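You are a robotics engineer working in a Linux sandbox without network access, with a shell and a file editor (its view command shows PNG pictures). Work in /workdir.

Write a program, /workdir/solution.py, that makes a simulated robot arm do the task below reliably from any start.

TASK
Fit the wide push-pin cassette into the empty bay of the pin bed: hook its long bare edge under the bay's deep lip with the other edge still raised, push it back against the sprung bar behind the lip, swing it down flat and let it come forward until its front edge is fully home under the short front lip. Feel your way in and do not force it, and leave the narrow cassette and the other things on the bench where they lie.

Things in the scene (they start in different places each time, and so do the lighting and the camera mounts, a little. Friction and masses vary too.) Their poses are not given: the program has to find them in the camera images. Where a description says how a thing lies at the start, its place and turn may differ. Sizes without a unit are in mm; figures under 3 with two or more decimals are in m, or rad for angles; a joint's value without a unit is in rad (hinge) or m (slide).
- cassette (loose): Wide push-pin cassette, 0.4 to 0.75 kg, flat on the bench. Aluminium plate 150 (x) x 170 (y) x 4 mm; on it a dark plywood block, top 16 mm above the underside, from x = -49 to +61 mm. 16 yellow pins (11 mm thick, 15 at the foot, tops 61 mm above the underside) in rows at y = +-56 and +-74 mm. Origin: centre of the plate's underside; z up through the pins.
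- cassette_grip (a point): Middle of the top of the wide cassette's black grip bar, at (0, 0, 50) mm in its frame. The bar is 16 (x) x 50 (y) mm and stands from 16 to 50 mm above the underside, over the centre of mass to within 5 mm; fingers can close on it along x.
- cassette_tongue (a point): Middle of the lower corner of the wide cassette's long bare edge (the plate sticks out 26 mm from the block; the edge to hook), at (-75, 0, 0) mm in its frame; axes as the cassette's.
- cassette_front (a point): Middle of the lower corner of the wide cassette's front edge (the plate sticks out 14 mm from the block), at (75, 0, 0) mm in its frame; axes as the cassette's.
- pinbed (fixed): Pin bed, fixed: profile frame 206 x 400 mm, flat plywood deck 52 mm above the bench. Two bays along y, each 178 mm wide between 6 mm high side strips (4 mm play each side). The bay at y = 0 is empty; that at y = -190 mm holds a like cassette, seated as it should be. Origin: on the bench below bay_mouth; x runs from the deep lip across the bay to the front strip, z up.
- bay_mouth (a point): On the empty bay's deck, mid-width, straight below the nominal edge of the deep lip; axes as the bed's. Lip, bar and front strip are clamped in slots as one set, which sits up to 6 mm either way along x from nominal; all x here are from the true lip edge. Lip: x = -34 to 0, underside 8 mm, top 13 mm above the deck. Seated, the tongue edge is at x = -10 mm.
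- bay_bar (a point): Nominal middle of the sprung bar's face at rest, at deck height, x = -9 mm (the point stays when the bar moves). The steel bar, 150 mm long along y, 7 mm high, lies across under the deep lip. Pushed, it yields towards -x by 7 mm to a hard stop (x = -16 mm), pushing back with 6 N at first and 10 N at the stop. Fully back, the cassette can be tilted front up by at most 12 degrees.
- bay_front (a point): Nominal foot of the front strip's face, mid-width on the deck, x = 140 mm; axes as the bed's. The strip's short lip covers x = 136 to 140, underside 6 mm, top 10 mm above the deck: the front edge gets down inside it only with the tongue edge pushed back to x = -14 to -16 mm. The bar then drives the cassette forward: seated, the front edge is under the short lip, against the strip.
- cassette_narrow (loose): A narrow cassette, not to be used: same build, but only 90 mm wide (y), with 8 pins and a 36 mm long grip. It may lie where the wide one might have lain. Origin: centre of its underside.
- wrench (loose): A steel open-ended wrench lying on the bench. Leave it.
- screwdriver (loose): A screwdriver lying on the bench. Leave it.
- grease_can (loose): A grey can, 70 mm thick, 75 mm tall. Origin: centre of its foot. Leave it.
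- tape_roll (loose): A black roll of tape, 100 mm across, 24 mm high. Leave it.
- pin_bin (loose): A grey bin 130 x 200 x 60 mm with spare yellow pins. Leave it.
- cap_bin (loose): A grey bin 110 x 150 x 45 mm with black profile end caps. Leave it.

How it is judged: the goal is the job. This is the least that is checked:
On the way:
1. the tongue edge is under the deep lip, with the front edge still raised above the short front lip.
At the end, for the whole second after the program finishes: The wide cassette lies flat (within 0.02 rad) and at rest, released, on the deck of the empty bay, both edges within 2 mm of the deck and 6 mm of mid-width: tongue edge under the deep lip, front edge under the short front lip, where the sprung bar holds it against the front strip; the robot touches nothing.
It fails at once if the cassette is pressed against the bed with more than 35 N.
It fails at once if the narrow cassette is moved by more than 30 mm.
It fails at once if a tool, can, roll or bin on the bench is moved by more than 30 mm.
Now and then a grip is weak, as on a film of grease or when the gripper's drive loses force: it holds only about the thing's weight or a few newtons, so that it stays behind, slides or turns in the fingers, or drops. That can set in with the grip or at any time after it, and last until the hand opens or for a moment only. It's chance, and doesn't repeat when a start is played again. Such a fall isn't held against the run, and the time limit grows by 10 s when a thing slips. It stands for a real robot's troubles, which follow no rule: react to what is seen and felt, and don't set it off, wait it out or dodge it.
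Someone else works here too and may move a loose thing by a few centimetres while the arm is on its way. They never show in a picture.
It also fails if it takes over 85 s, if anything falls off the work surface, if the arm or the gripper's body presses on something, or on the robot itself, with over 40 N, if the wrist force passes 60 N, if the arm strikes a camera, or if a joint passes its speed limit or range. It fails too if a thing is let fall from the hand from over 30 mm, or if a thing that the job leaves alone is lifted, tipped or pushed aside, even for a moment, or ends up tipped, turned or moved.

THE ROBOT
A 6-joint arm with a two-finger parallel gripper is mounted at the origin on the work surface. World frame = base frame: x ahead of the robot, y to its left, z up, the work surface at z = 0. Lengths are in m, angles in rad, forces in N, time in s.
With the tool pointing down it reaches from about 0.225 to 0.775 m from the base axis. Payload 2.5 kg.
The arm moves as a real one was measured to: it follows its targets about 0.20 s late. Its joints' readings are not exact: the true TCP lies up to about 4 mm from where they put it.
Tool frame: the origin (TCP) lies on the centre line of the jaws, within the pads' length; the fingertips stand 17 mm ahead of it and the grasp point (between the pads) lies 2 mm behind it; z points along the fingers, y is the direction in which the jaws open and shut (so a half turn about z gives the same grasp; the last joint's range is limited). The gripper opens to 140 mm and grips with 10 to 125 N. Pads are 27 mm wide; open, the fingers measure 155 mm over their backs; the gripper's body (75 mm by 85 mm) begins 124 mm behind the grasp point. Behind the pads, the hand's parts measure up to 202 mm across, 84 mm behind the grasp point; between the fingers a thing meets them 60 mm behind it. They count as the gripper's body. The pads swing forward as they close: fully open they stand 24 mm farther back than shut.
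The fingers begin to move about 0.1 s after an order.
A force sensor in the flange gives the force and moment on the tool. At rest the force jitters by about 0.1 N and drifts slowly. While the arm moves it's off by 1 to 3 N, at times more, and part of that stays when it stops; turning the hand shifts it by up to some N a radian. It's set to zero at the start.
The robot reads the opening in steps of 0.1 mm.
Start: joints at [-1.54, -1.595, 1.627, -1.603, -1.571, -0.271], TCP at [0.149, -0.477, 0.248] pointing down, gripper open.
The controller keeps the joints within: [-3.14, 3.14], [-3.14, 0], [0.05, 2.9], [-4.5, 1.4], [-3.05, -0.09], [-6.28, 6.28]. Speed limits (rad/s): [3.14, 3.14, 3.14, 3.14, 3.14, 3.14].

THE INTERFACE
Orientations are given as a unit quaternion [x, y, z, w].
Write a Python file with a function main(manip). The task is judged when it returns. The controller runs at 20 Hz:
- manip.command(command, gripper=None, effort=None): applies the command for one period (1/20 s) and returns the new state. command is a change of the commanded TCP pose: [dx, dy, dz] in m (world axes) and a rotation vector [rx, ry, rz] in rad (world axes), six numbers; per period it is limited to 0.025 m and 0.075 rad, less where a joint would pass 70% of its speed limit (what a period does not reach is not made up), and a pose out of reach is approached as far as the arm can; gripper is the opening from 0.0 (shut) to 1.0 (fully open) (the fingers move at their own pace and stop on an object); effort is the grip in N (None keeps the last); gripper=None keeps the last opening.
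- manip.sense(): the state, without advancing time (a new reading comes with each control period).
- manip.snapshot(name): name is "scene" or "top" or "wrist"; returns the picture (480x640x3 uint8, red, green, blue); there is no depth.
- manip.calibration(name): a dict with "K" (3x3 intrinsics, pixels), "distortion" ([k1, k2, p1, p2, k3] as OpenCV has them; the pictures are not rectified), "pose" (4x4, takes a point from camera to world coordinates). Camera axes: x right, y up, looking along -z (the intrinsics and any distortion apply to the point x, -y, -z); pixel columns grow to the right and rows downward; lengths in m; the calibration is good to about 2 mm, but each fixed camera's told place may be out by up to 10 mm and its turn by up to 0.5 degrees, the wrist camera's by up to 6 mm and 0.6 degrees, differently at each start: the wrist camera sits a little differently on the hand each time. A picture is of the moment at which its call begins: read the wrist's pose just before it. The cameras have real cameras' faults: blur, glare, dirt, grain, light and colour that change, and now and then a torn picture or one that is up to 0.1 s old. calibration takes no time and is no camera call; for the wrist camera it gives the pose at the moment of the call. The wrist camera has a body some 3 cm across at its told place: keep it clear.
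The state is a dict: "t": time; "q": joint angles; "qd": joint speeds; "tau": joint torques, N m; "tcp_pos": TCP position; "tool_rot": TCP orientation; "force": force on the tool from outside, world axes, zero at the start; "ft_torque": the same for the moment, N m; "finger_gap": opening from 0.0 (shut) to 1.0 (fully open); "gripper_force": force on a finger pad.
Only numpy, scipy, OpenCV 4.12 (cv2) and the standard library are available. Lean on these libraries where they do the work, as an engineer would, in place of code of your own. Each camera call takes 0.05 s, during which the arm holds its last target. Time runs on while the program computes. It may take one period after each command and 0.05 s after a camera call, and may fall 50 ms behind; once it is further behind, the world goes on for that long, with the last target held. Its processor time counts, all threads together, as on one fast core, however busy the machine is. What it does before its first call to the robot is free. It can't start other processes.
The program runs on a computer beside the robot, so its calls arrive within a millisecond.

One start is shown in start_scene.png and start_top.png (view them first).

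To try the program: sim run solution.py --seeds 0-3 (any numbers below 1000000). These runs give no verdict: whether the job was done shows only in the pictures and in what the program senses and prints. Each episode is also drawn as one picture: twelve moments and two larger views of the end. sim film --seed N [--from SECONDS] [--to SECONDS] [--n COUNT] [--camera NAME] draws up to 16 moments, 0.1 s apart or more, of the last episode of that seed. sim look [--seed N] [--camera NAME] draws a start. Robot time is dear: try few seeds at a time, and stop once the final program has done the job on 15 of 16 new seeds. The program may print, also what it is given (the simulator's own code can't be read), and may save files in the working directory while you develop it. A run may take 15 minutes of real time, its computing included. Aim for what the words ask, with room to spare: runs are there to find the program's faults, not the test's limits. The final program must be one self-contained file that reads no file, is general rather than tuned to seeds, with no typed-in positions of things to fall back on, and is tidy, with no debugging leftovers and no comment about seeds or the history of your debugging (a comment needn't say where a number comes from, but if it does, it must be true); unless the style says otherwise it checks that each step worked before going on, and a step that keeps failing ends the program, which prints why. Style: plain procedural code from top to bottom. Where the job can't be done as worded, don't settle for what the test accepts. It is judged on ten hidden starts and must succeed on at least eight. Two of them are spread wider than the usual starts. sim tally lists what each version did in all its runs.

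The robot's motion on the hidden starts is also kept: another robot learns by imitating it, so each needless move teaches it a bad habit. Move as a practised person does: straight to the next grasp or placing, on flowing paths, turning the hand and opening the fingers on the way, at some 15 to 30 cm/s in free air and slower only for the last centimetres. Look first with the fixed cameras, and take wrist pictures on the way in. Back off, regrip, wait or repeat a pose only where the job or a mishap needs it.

View /workdir/start_scene.png

View /workdir/start_top.png

```bash
cd /workdir; ls -la; sim --help; sim run --help; sim look --help; sim film --help; nproc; python3 -c "import cv2,scipy,numpy;print(cv2.__version__,scipy.__version__,numpy.__version__)"
```

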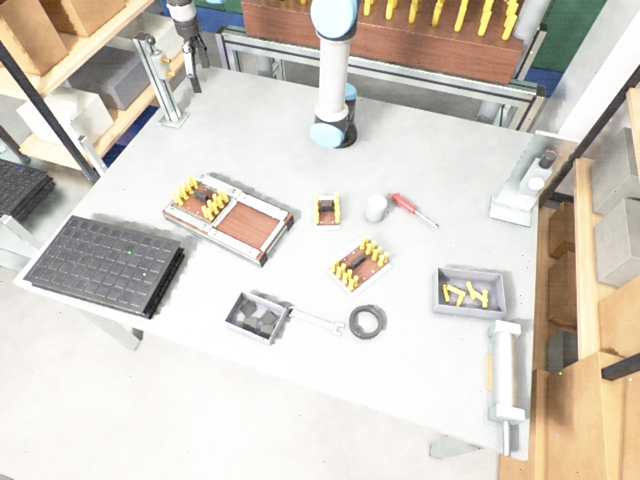

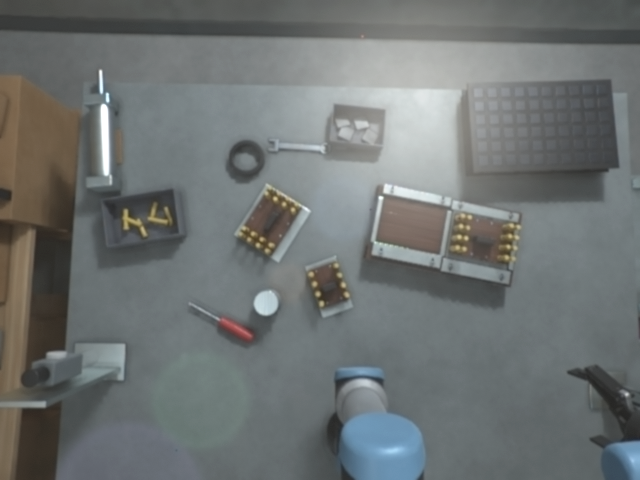

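```text
total 688
drwxr-xr-x  3 agent agent   4096 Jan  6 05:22 .
drwxr-xr-x 23 root  root    4096 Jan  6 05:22 ..
drwxr-xr-x  2 agent agent   4096 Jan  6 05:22 pics
-rw-r--r--  1 agent agent 387325 Jan  1  1970 start_scene.png
-rw-r--r--  1 agent agent 299859 Jan  1  1970 start_top.png
usage: sim [-h] {run,look,film,tally} ...

positional arguments:
  {run,look,film,tally}

options:
  -h, --help            show this help message and exit
usage: sim run [-h] [--seeds SEEDS] [--film] program

positional arguments:
  program

options:
  -h, --help     show this help message and exit
  --seeds SEEDS
  --film
usage: sim look [-h] [--seed SEED] [--camera CAMERA]

options:
  -h, --help       show this help message and exit
  --seed SEED
  --camera CAMERA
usage: sim film [-h] [--seed SEED] [--from START] [--to STOP] [--n N]
                [--camera CAMERA]

options:
  -h, --help       show this help message and exit
  --seed SEED
  --from START
  --to STOP
  --n N
  --camera CAMERA
4
4.12.0 1.16.1 2.3.5
```

```bash
cd /workdir; mkdir -p d; cat > grab.py <<'E'
import numpy as np, cv2, pickle, time, os
def main(manip):
    s=manip.sense()
    out={'s':s}
    for n in ('top','scene','wrist'):
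        out[n]=(manip.calibration(n),manip.snapshot(n))
    k=len([f for f in os.listdir('d') if f.startswith('g')])
    pickle.dump(out,open('d/g%d.pkl'%k,'wb'))
    np.set_printoptions(precision=4,suppress=True)
    if k==0:
        print(s)
        for n in ('top','scene','wrist'): print(n,out[n][0])
E
sim run grab.py --seeds 0; ls d pics; sim tally
```

```text
seed 0: ran (1.45 s)
  peaks (forces smoothed over 0.04 s; joint_speed as a share of its limit): {'wrist_N': 0.02, 'joint_speed': 0.0}
  printed:
    {'t': 0.0, 'q': array([-1.5403, -1.5945,  1.6272, -1.6035, -1.5708, -0.2713]), 'qd': array([ 0.001 , -0.0002, -0.0021, -0.0012, -0.0017, -0.0001]), 'tau': array([  0.0189, -22.3759, -23.7174,  -2.6712,   0.0048,   0.0093]), 'tcp_pos': array([ 0.1486, -0.4774,  0.2482]), 'tool_rot': array([ 0.8054, -0.5928, -0.    ,  0.    ]), 'force': array([0., 0., 0.]), 'ft_torque': array([-0.0001, -0.001 ,  0.0006]), 'gripper_force': 0.0, 'finger_gap': 1.0004285714285712}
    top {'K': array([[438.3467,   0.    , 319.5   ],
           [  0.    , 438.3467, 239.5   ],
           [  0.    ,   0.    ,   1.    ]]), 'distortion': array([-0.05,  0.06,  0.  ,  0.  ,  0.  ]), 'pose': array([[-0.0102,  0.9927, -0.12  ,  0.4085],
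           [-0.9999, -0.0099,  0.0028,  0.1037],
           [ 0.0016,  0.12  ,  0.9928,  1.1961],
           [ 0.    ,  0.    ,  0.    ,  1.    ]])}
    scene {'K': array([[390.7 ,   0.  , 324.14],
           [  0.  , 390.15, 242.49],
           [  0.  ,   0.  ,   1.  ]]), 'distortion': array([-0.0551,  0.0623, -0.0006,  0.0009, -0.0206]), 'pose': array([[-0.3235, -0.7979,  0.5087,  1.1783],
           [ 0.9462, -0.2782,  0.1653,  0.3308],
           [ 0.0096,  0.5348,  0.8449,  1.1426],
           [ 0.    ,  0.    ,  0.    ,  1.    ]])}
    wrist {'K': array([[388.8 ,   0.  , 320.45],
           [  0.  , 388.44, 241.48],
           [  0.  ,   0.  ,   1.  ]]), 'distortion': array([-0.0533,  0.0614, -0.0001,  0.0003, -0.0201]), 'pose': array([[-0.9544,  0.291 ,  0.0665,  0.1666],
           [-0.2985, -0.9303, -0.213 , -0.5498],
           [-0.0001, -0.2232,  0.9748,  0.4549],
           [ 0.    ,  0.    ,  0.    ,  1.    ]])}
1 run
d:
g0.pkl

pics:
version 1, grab.py: 1 runs, on seeds 0; peak wrist force 0 N, highest fall 0 mm, largest shift of a thing to be left alone 0 mm
The program as it stands hasn't run.
```

```bash
cd /workdir; for s in 1 2 3 4 5 6; do sim look --seed $s --camera top; done; sim look --seed 1;  sim look --seed 1 --camera wrist; ls pics; python3 -c "
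import cv2,glob
for f in glob.glob('pics/*'): print(f,cv2.imread(f).shape)"
```

```text
picture: /workdir/pics/look_1.png
picture: /workdir/pics/look_2.png
picture: /workdir/pics/look_3.png
picture: /workdir/pics/look_4.png
picture: /workdir/pics/look_5.png
picture: /workdir/pics/look_6.png
picture: /workdir/pics/look_7.png
picture: /workdir/pics/look_8.png
look_1.png
look_2.png
look_3.png
look_4.png
look_5.png
look_6.png
look_7.png
look_8.png
pics/look_5.png (480, 640, 3)
pics/look_8.png (480, 640, 3)
pics/look_4.png (480, 640, 3)
pics/look_3.png (480, 640, 3)
pics/look_6.png (480, 640, 3)
pics/look_7.png (480, 640, 3)
pics/look_1.png (480, 640, 3)
pics/look_2.png (480, 640, 3)
```

```bash
cd /workdir; python3 -c "
import cv2,numpy as np
I=[cv2.imread('pics/look_%d.png'%i) for i in range(1,9)]
cv2.imwrite('m.png',np.vstack([np.hstack(I[0:3]),np.hstack(I[3:6])]))
cv2.imwrite('m2.png',np.hstack(I[6:8]))
a=cv2.imread('start_top.png')[150:330,220:540];b=cv2.imread('start_scene.png')[150:310,150:410]
cv2.imwrite('z1.png',cv2.resize(a,None,fx=5,fy=5,interpolation=cv2.INTER_CUBIC))
cv2.imwrite('z2.png',cv2.resize(b,None,fx=6,fy=6,interpolation=cv2.INTER_CUBIC))
"
```

View /workdir/m.png

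View /workdir/m2.png

View /workdir/z1.png

View /workdir/z2.png

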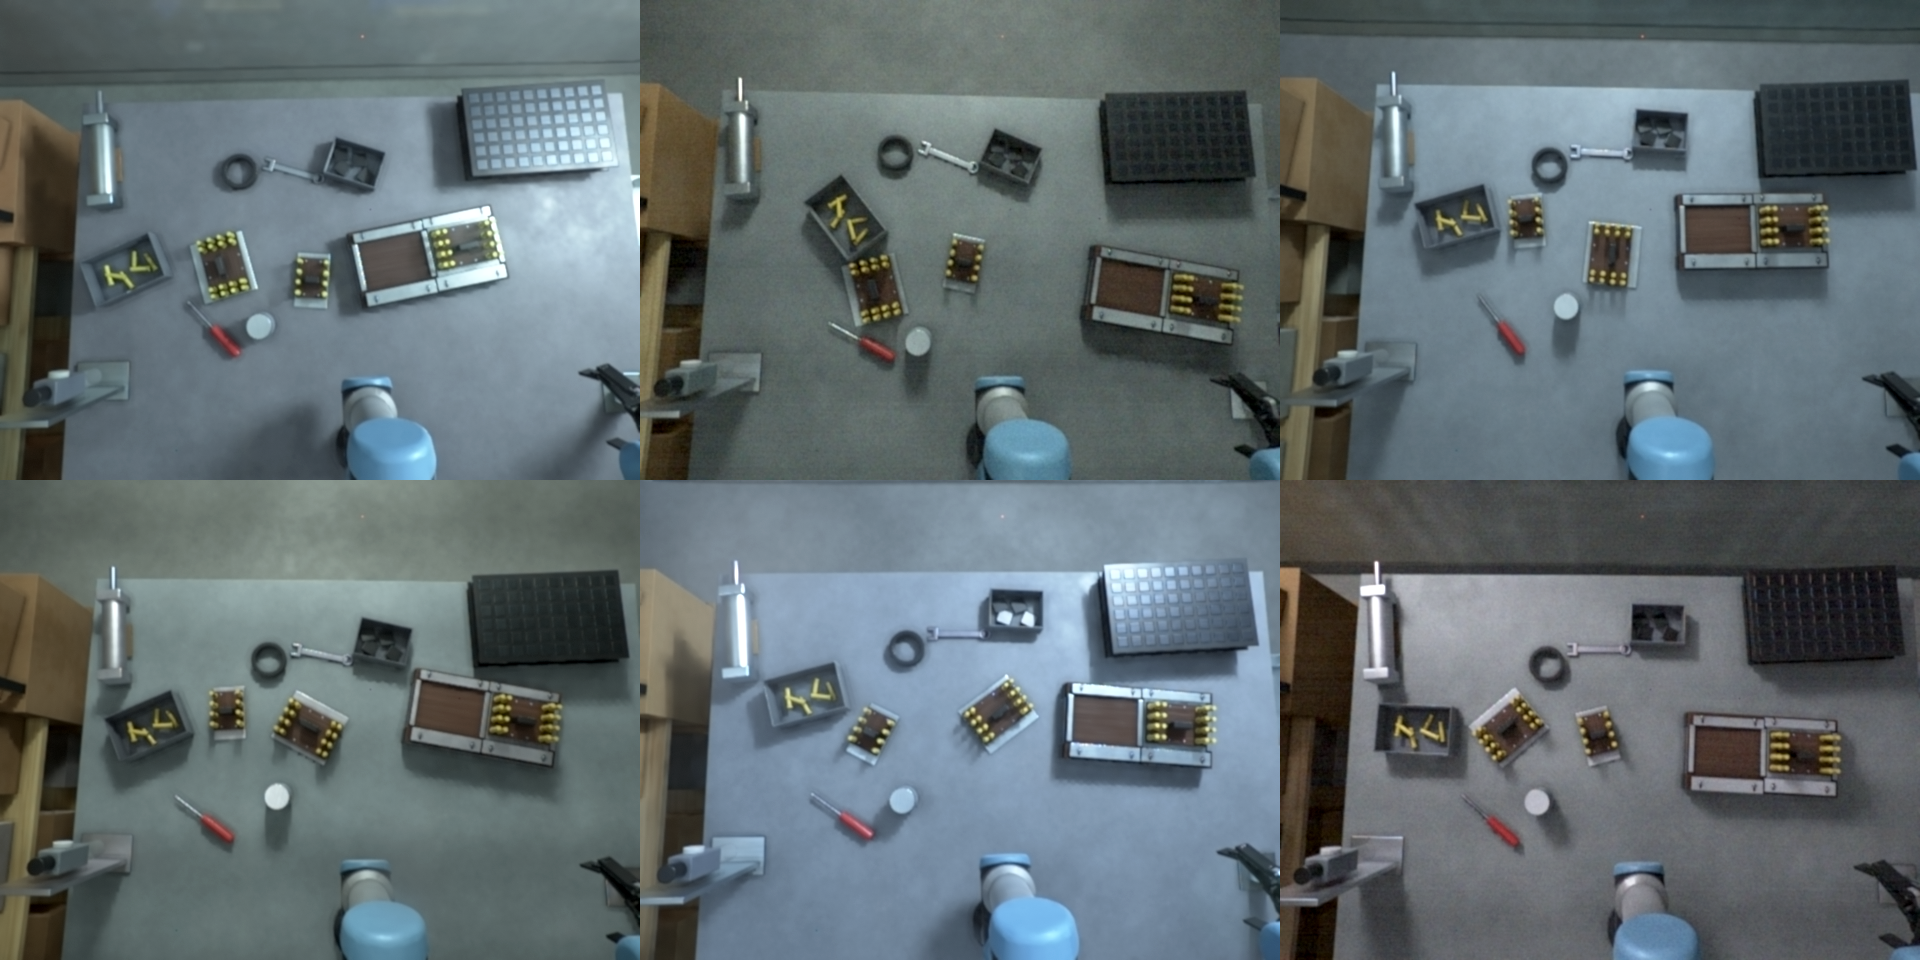

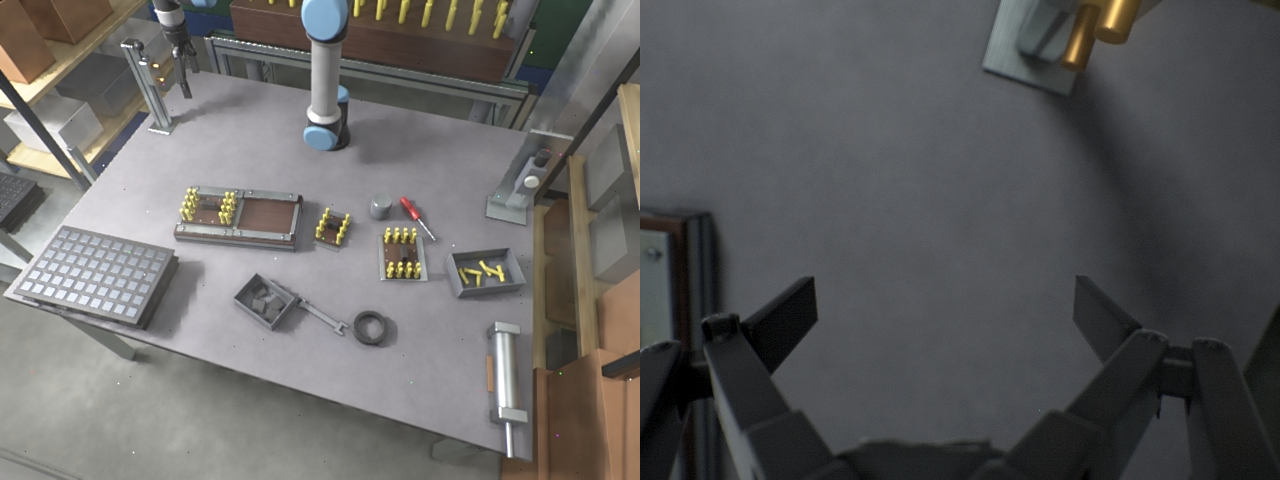

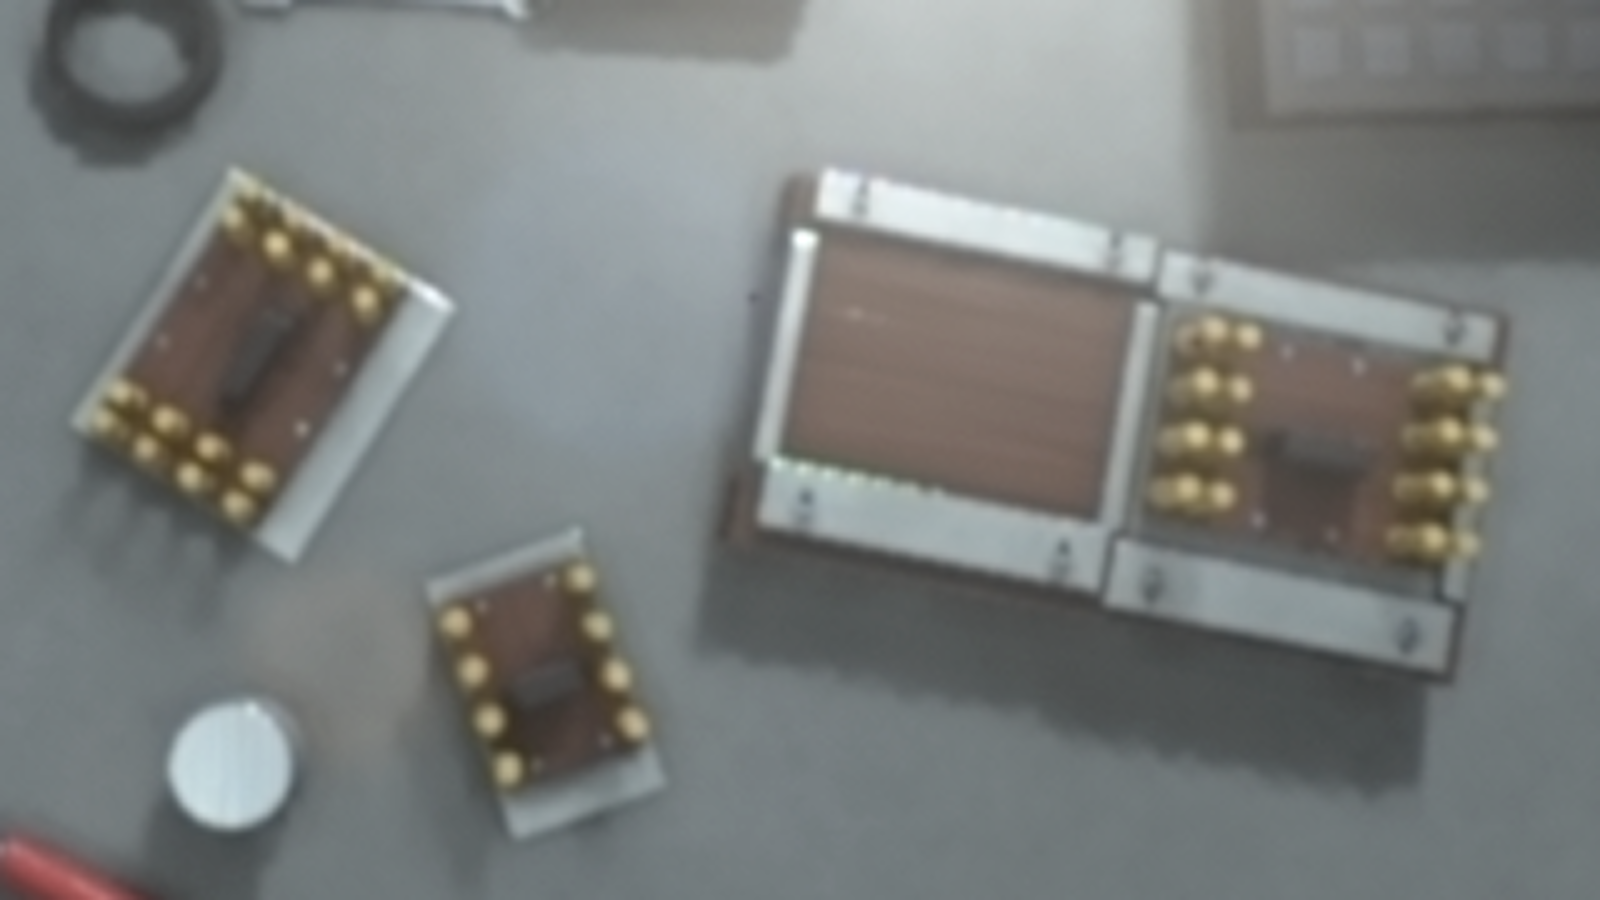

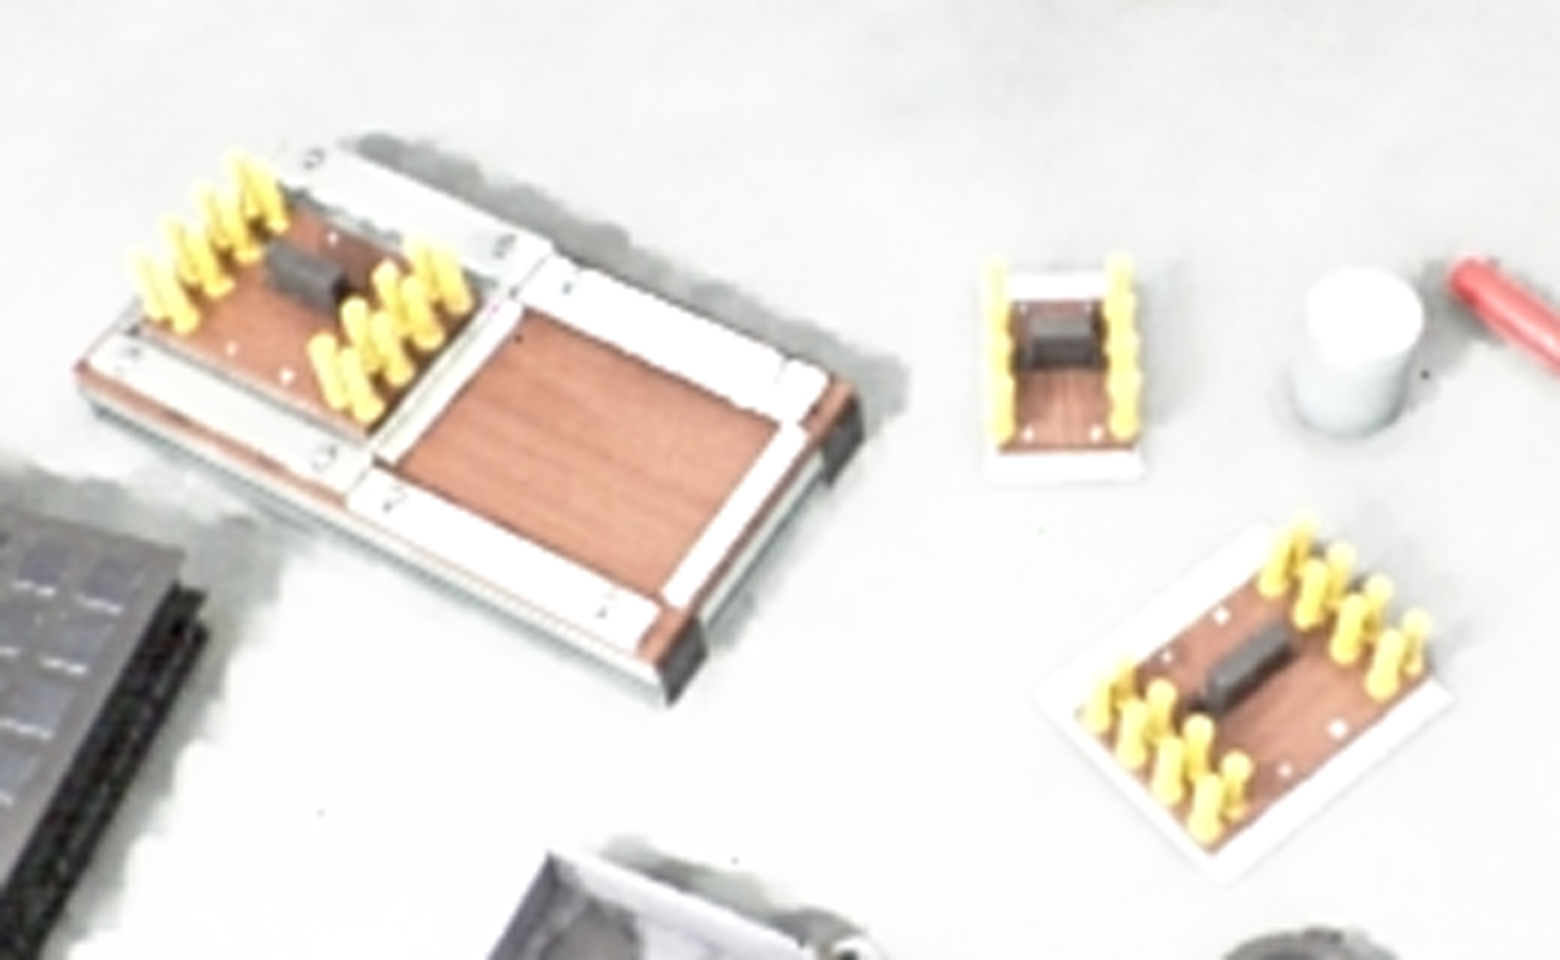

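```bash
cd /workdir; cat > u.py <<'E'
import numpy as np, cv2, pickle
np.set_printoptions(precision=4,suppress=True,linewidth=160)
def proj(cal,P):
    T=cal['pose'];Q=((P-T[:3,3])@T[:3,:3])*[1,-1,-1]
    x=Q[...,0]/Q[...,2];y=Q[...,1]/Q[...,2];k1,k2,p1,p2,k3=cal['distortion'];r=x*x+y*y
    f=1+r*(k1+r*(k2+r*k3));K=cal['K']
    return np.stack([K[0,0]*(x*f+2*p1*x*y+p2*(r+2*x*x))+K[0,2],K[1,1]*(y*f+p1*(r+2*y*y)+2*p2*x*y)+K[1,2]],-1)
def rect(cal,img,z,x0,x1,y0,y1,res,T=np.eye(4),grid=0.05):
    X,Y=np.meshgrid(np.arange(x0,x1,res),np.arange(y1,y0,-res))
    P=np.stack([X,Y,0*X+z],-1)@T[:3,:3].T+T[:3,3]
    uv=proj(cal,P).astype(np.float32)
    o=cv2.remap(img,uv,None,cv2.INTER_CUBIC)[...,::-1].copy()
    if grid:
      for x in np.arange(np.ceil(x0/grid)*grid,x1,grid):
        c=int(round((x-x0)/res));o[::4,min(c,o.shape[1]-1)]=(0,255,0);cv2.putText(o,'%d'%round(x*1000),(c+2,12),0,.4,(0,0,255))
      for y in np.arange(np.ceil(y0/grid)*grid,y1,grid):
        c=int(round((y1-y)/res));o[min(c,o.shape[0]-1),::4]=(0,255,0);cv2.putText(o,'%d'%round(y*1000),(2,c-2),0,.4,(0,0,255))
    return o
E
python3 -c "
from u import *
g=pickle.load(open('d/g0.pkl','rb'))
cv2.imwrite('z1.png',np.hstack([rect(*g['top'],0.06,0.25,0.75,-0.5,0.45,0.0008),rect(*g['top'],0.016,0.25,0.75,-0.5,0.45,0.0008)]))"
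```

View /workdir/z1.png

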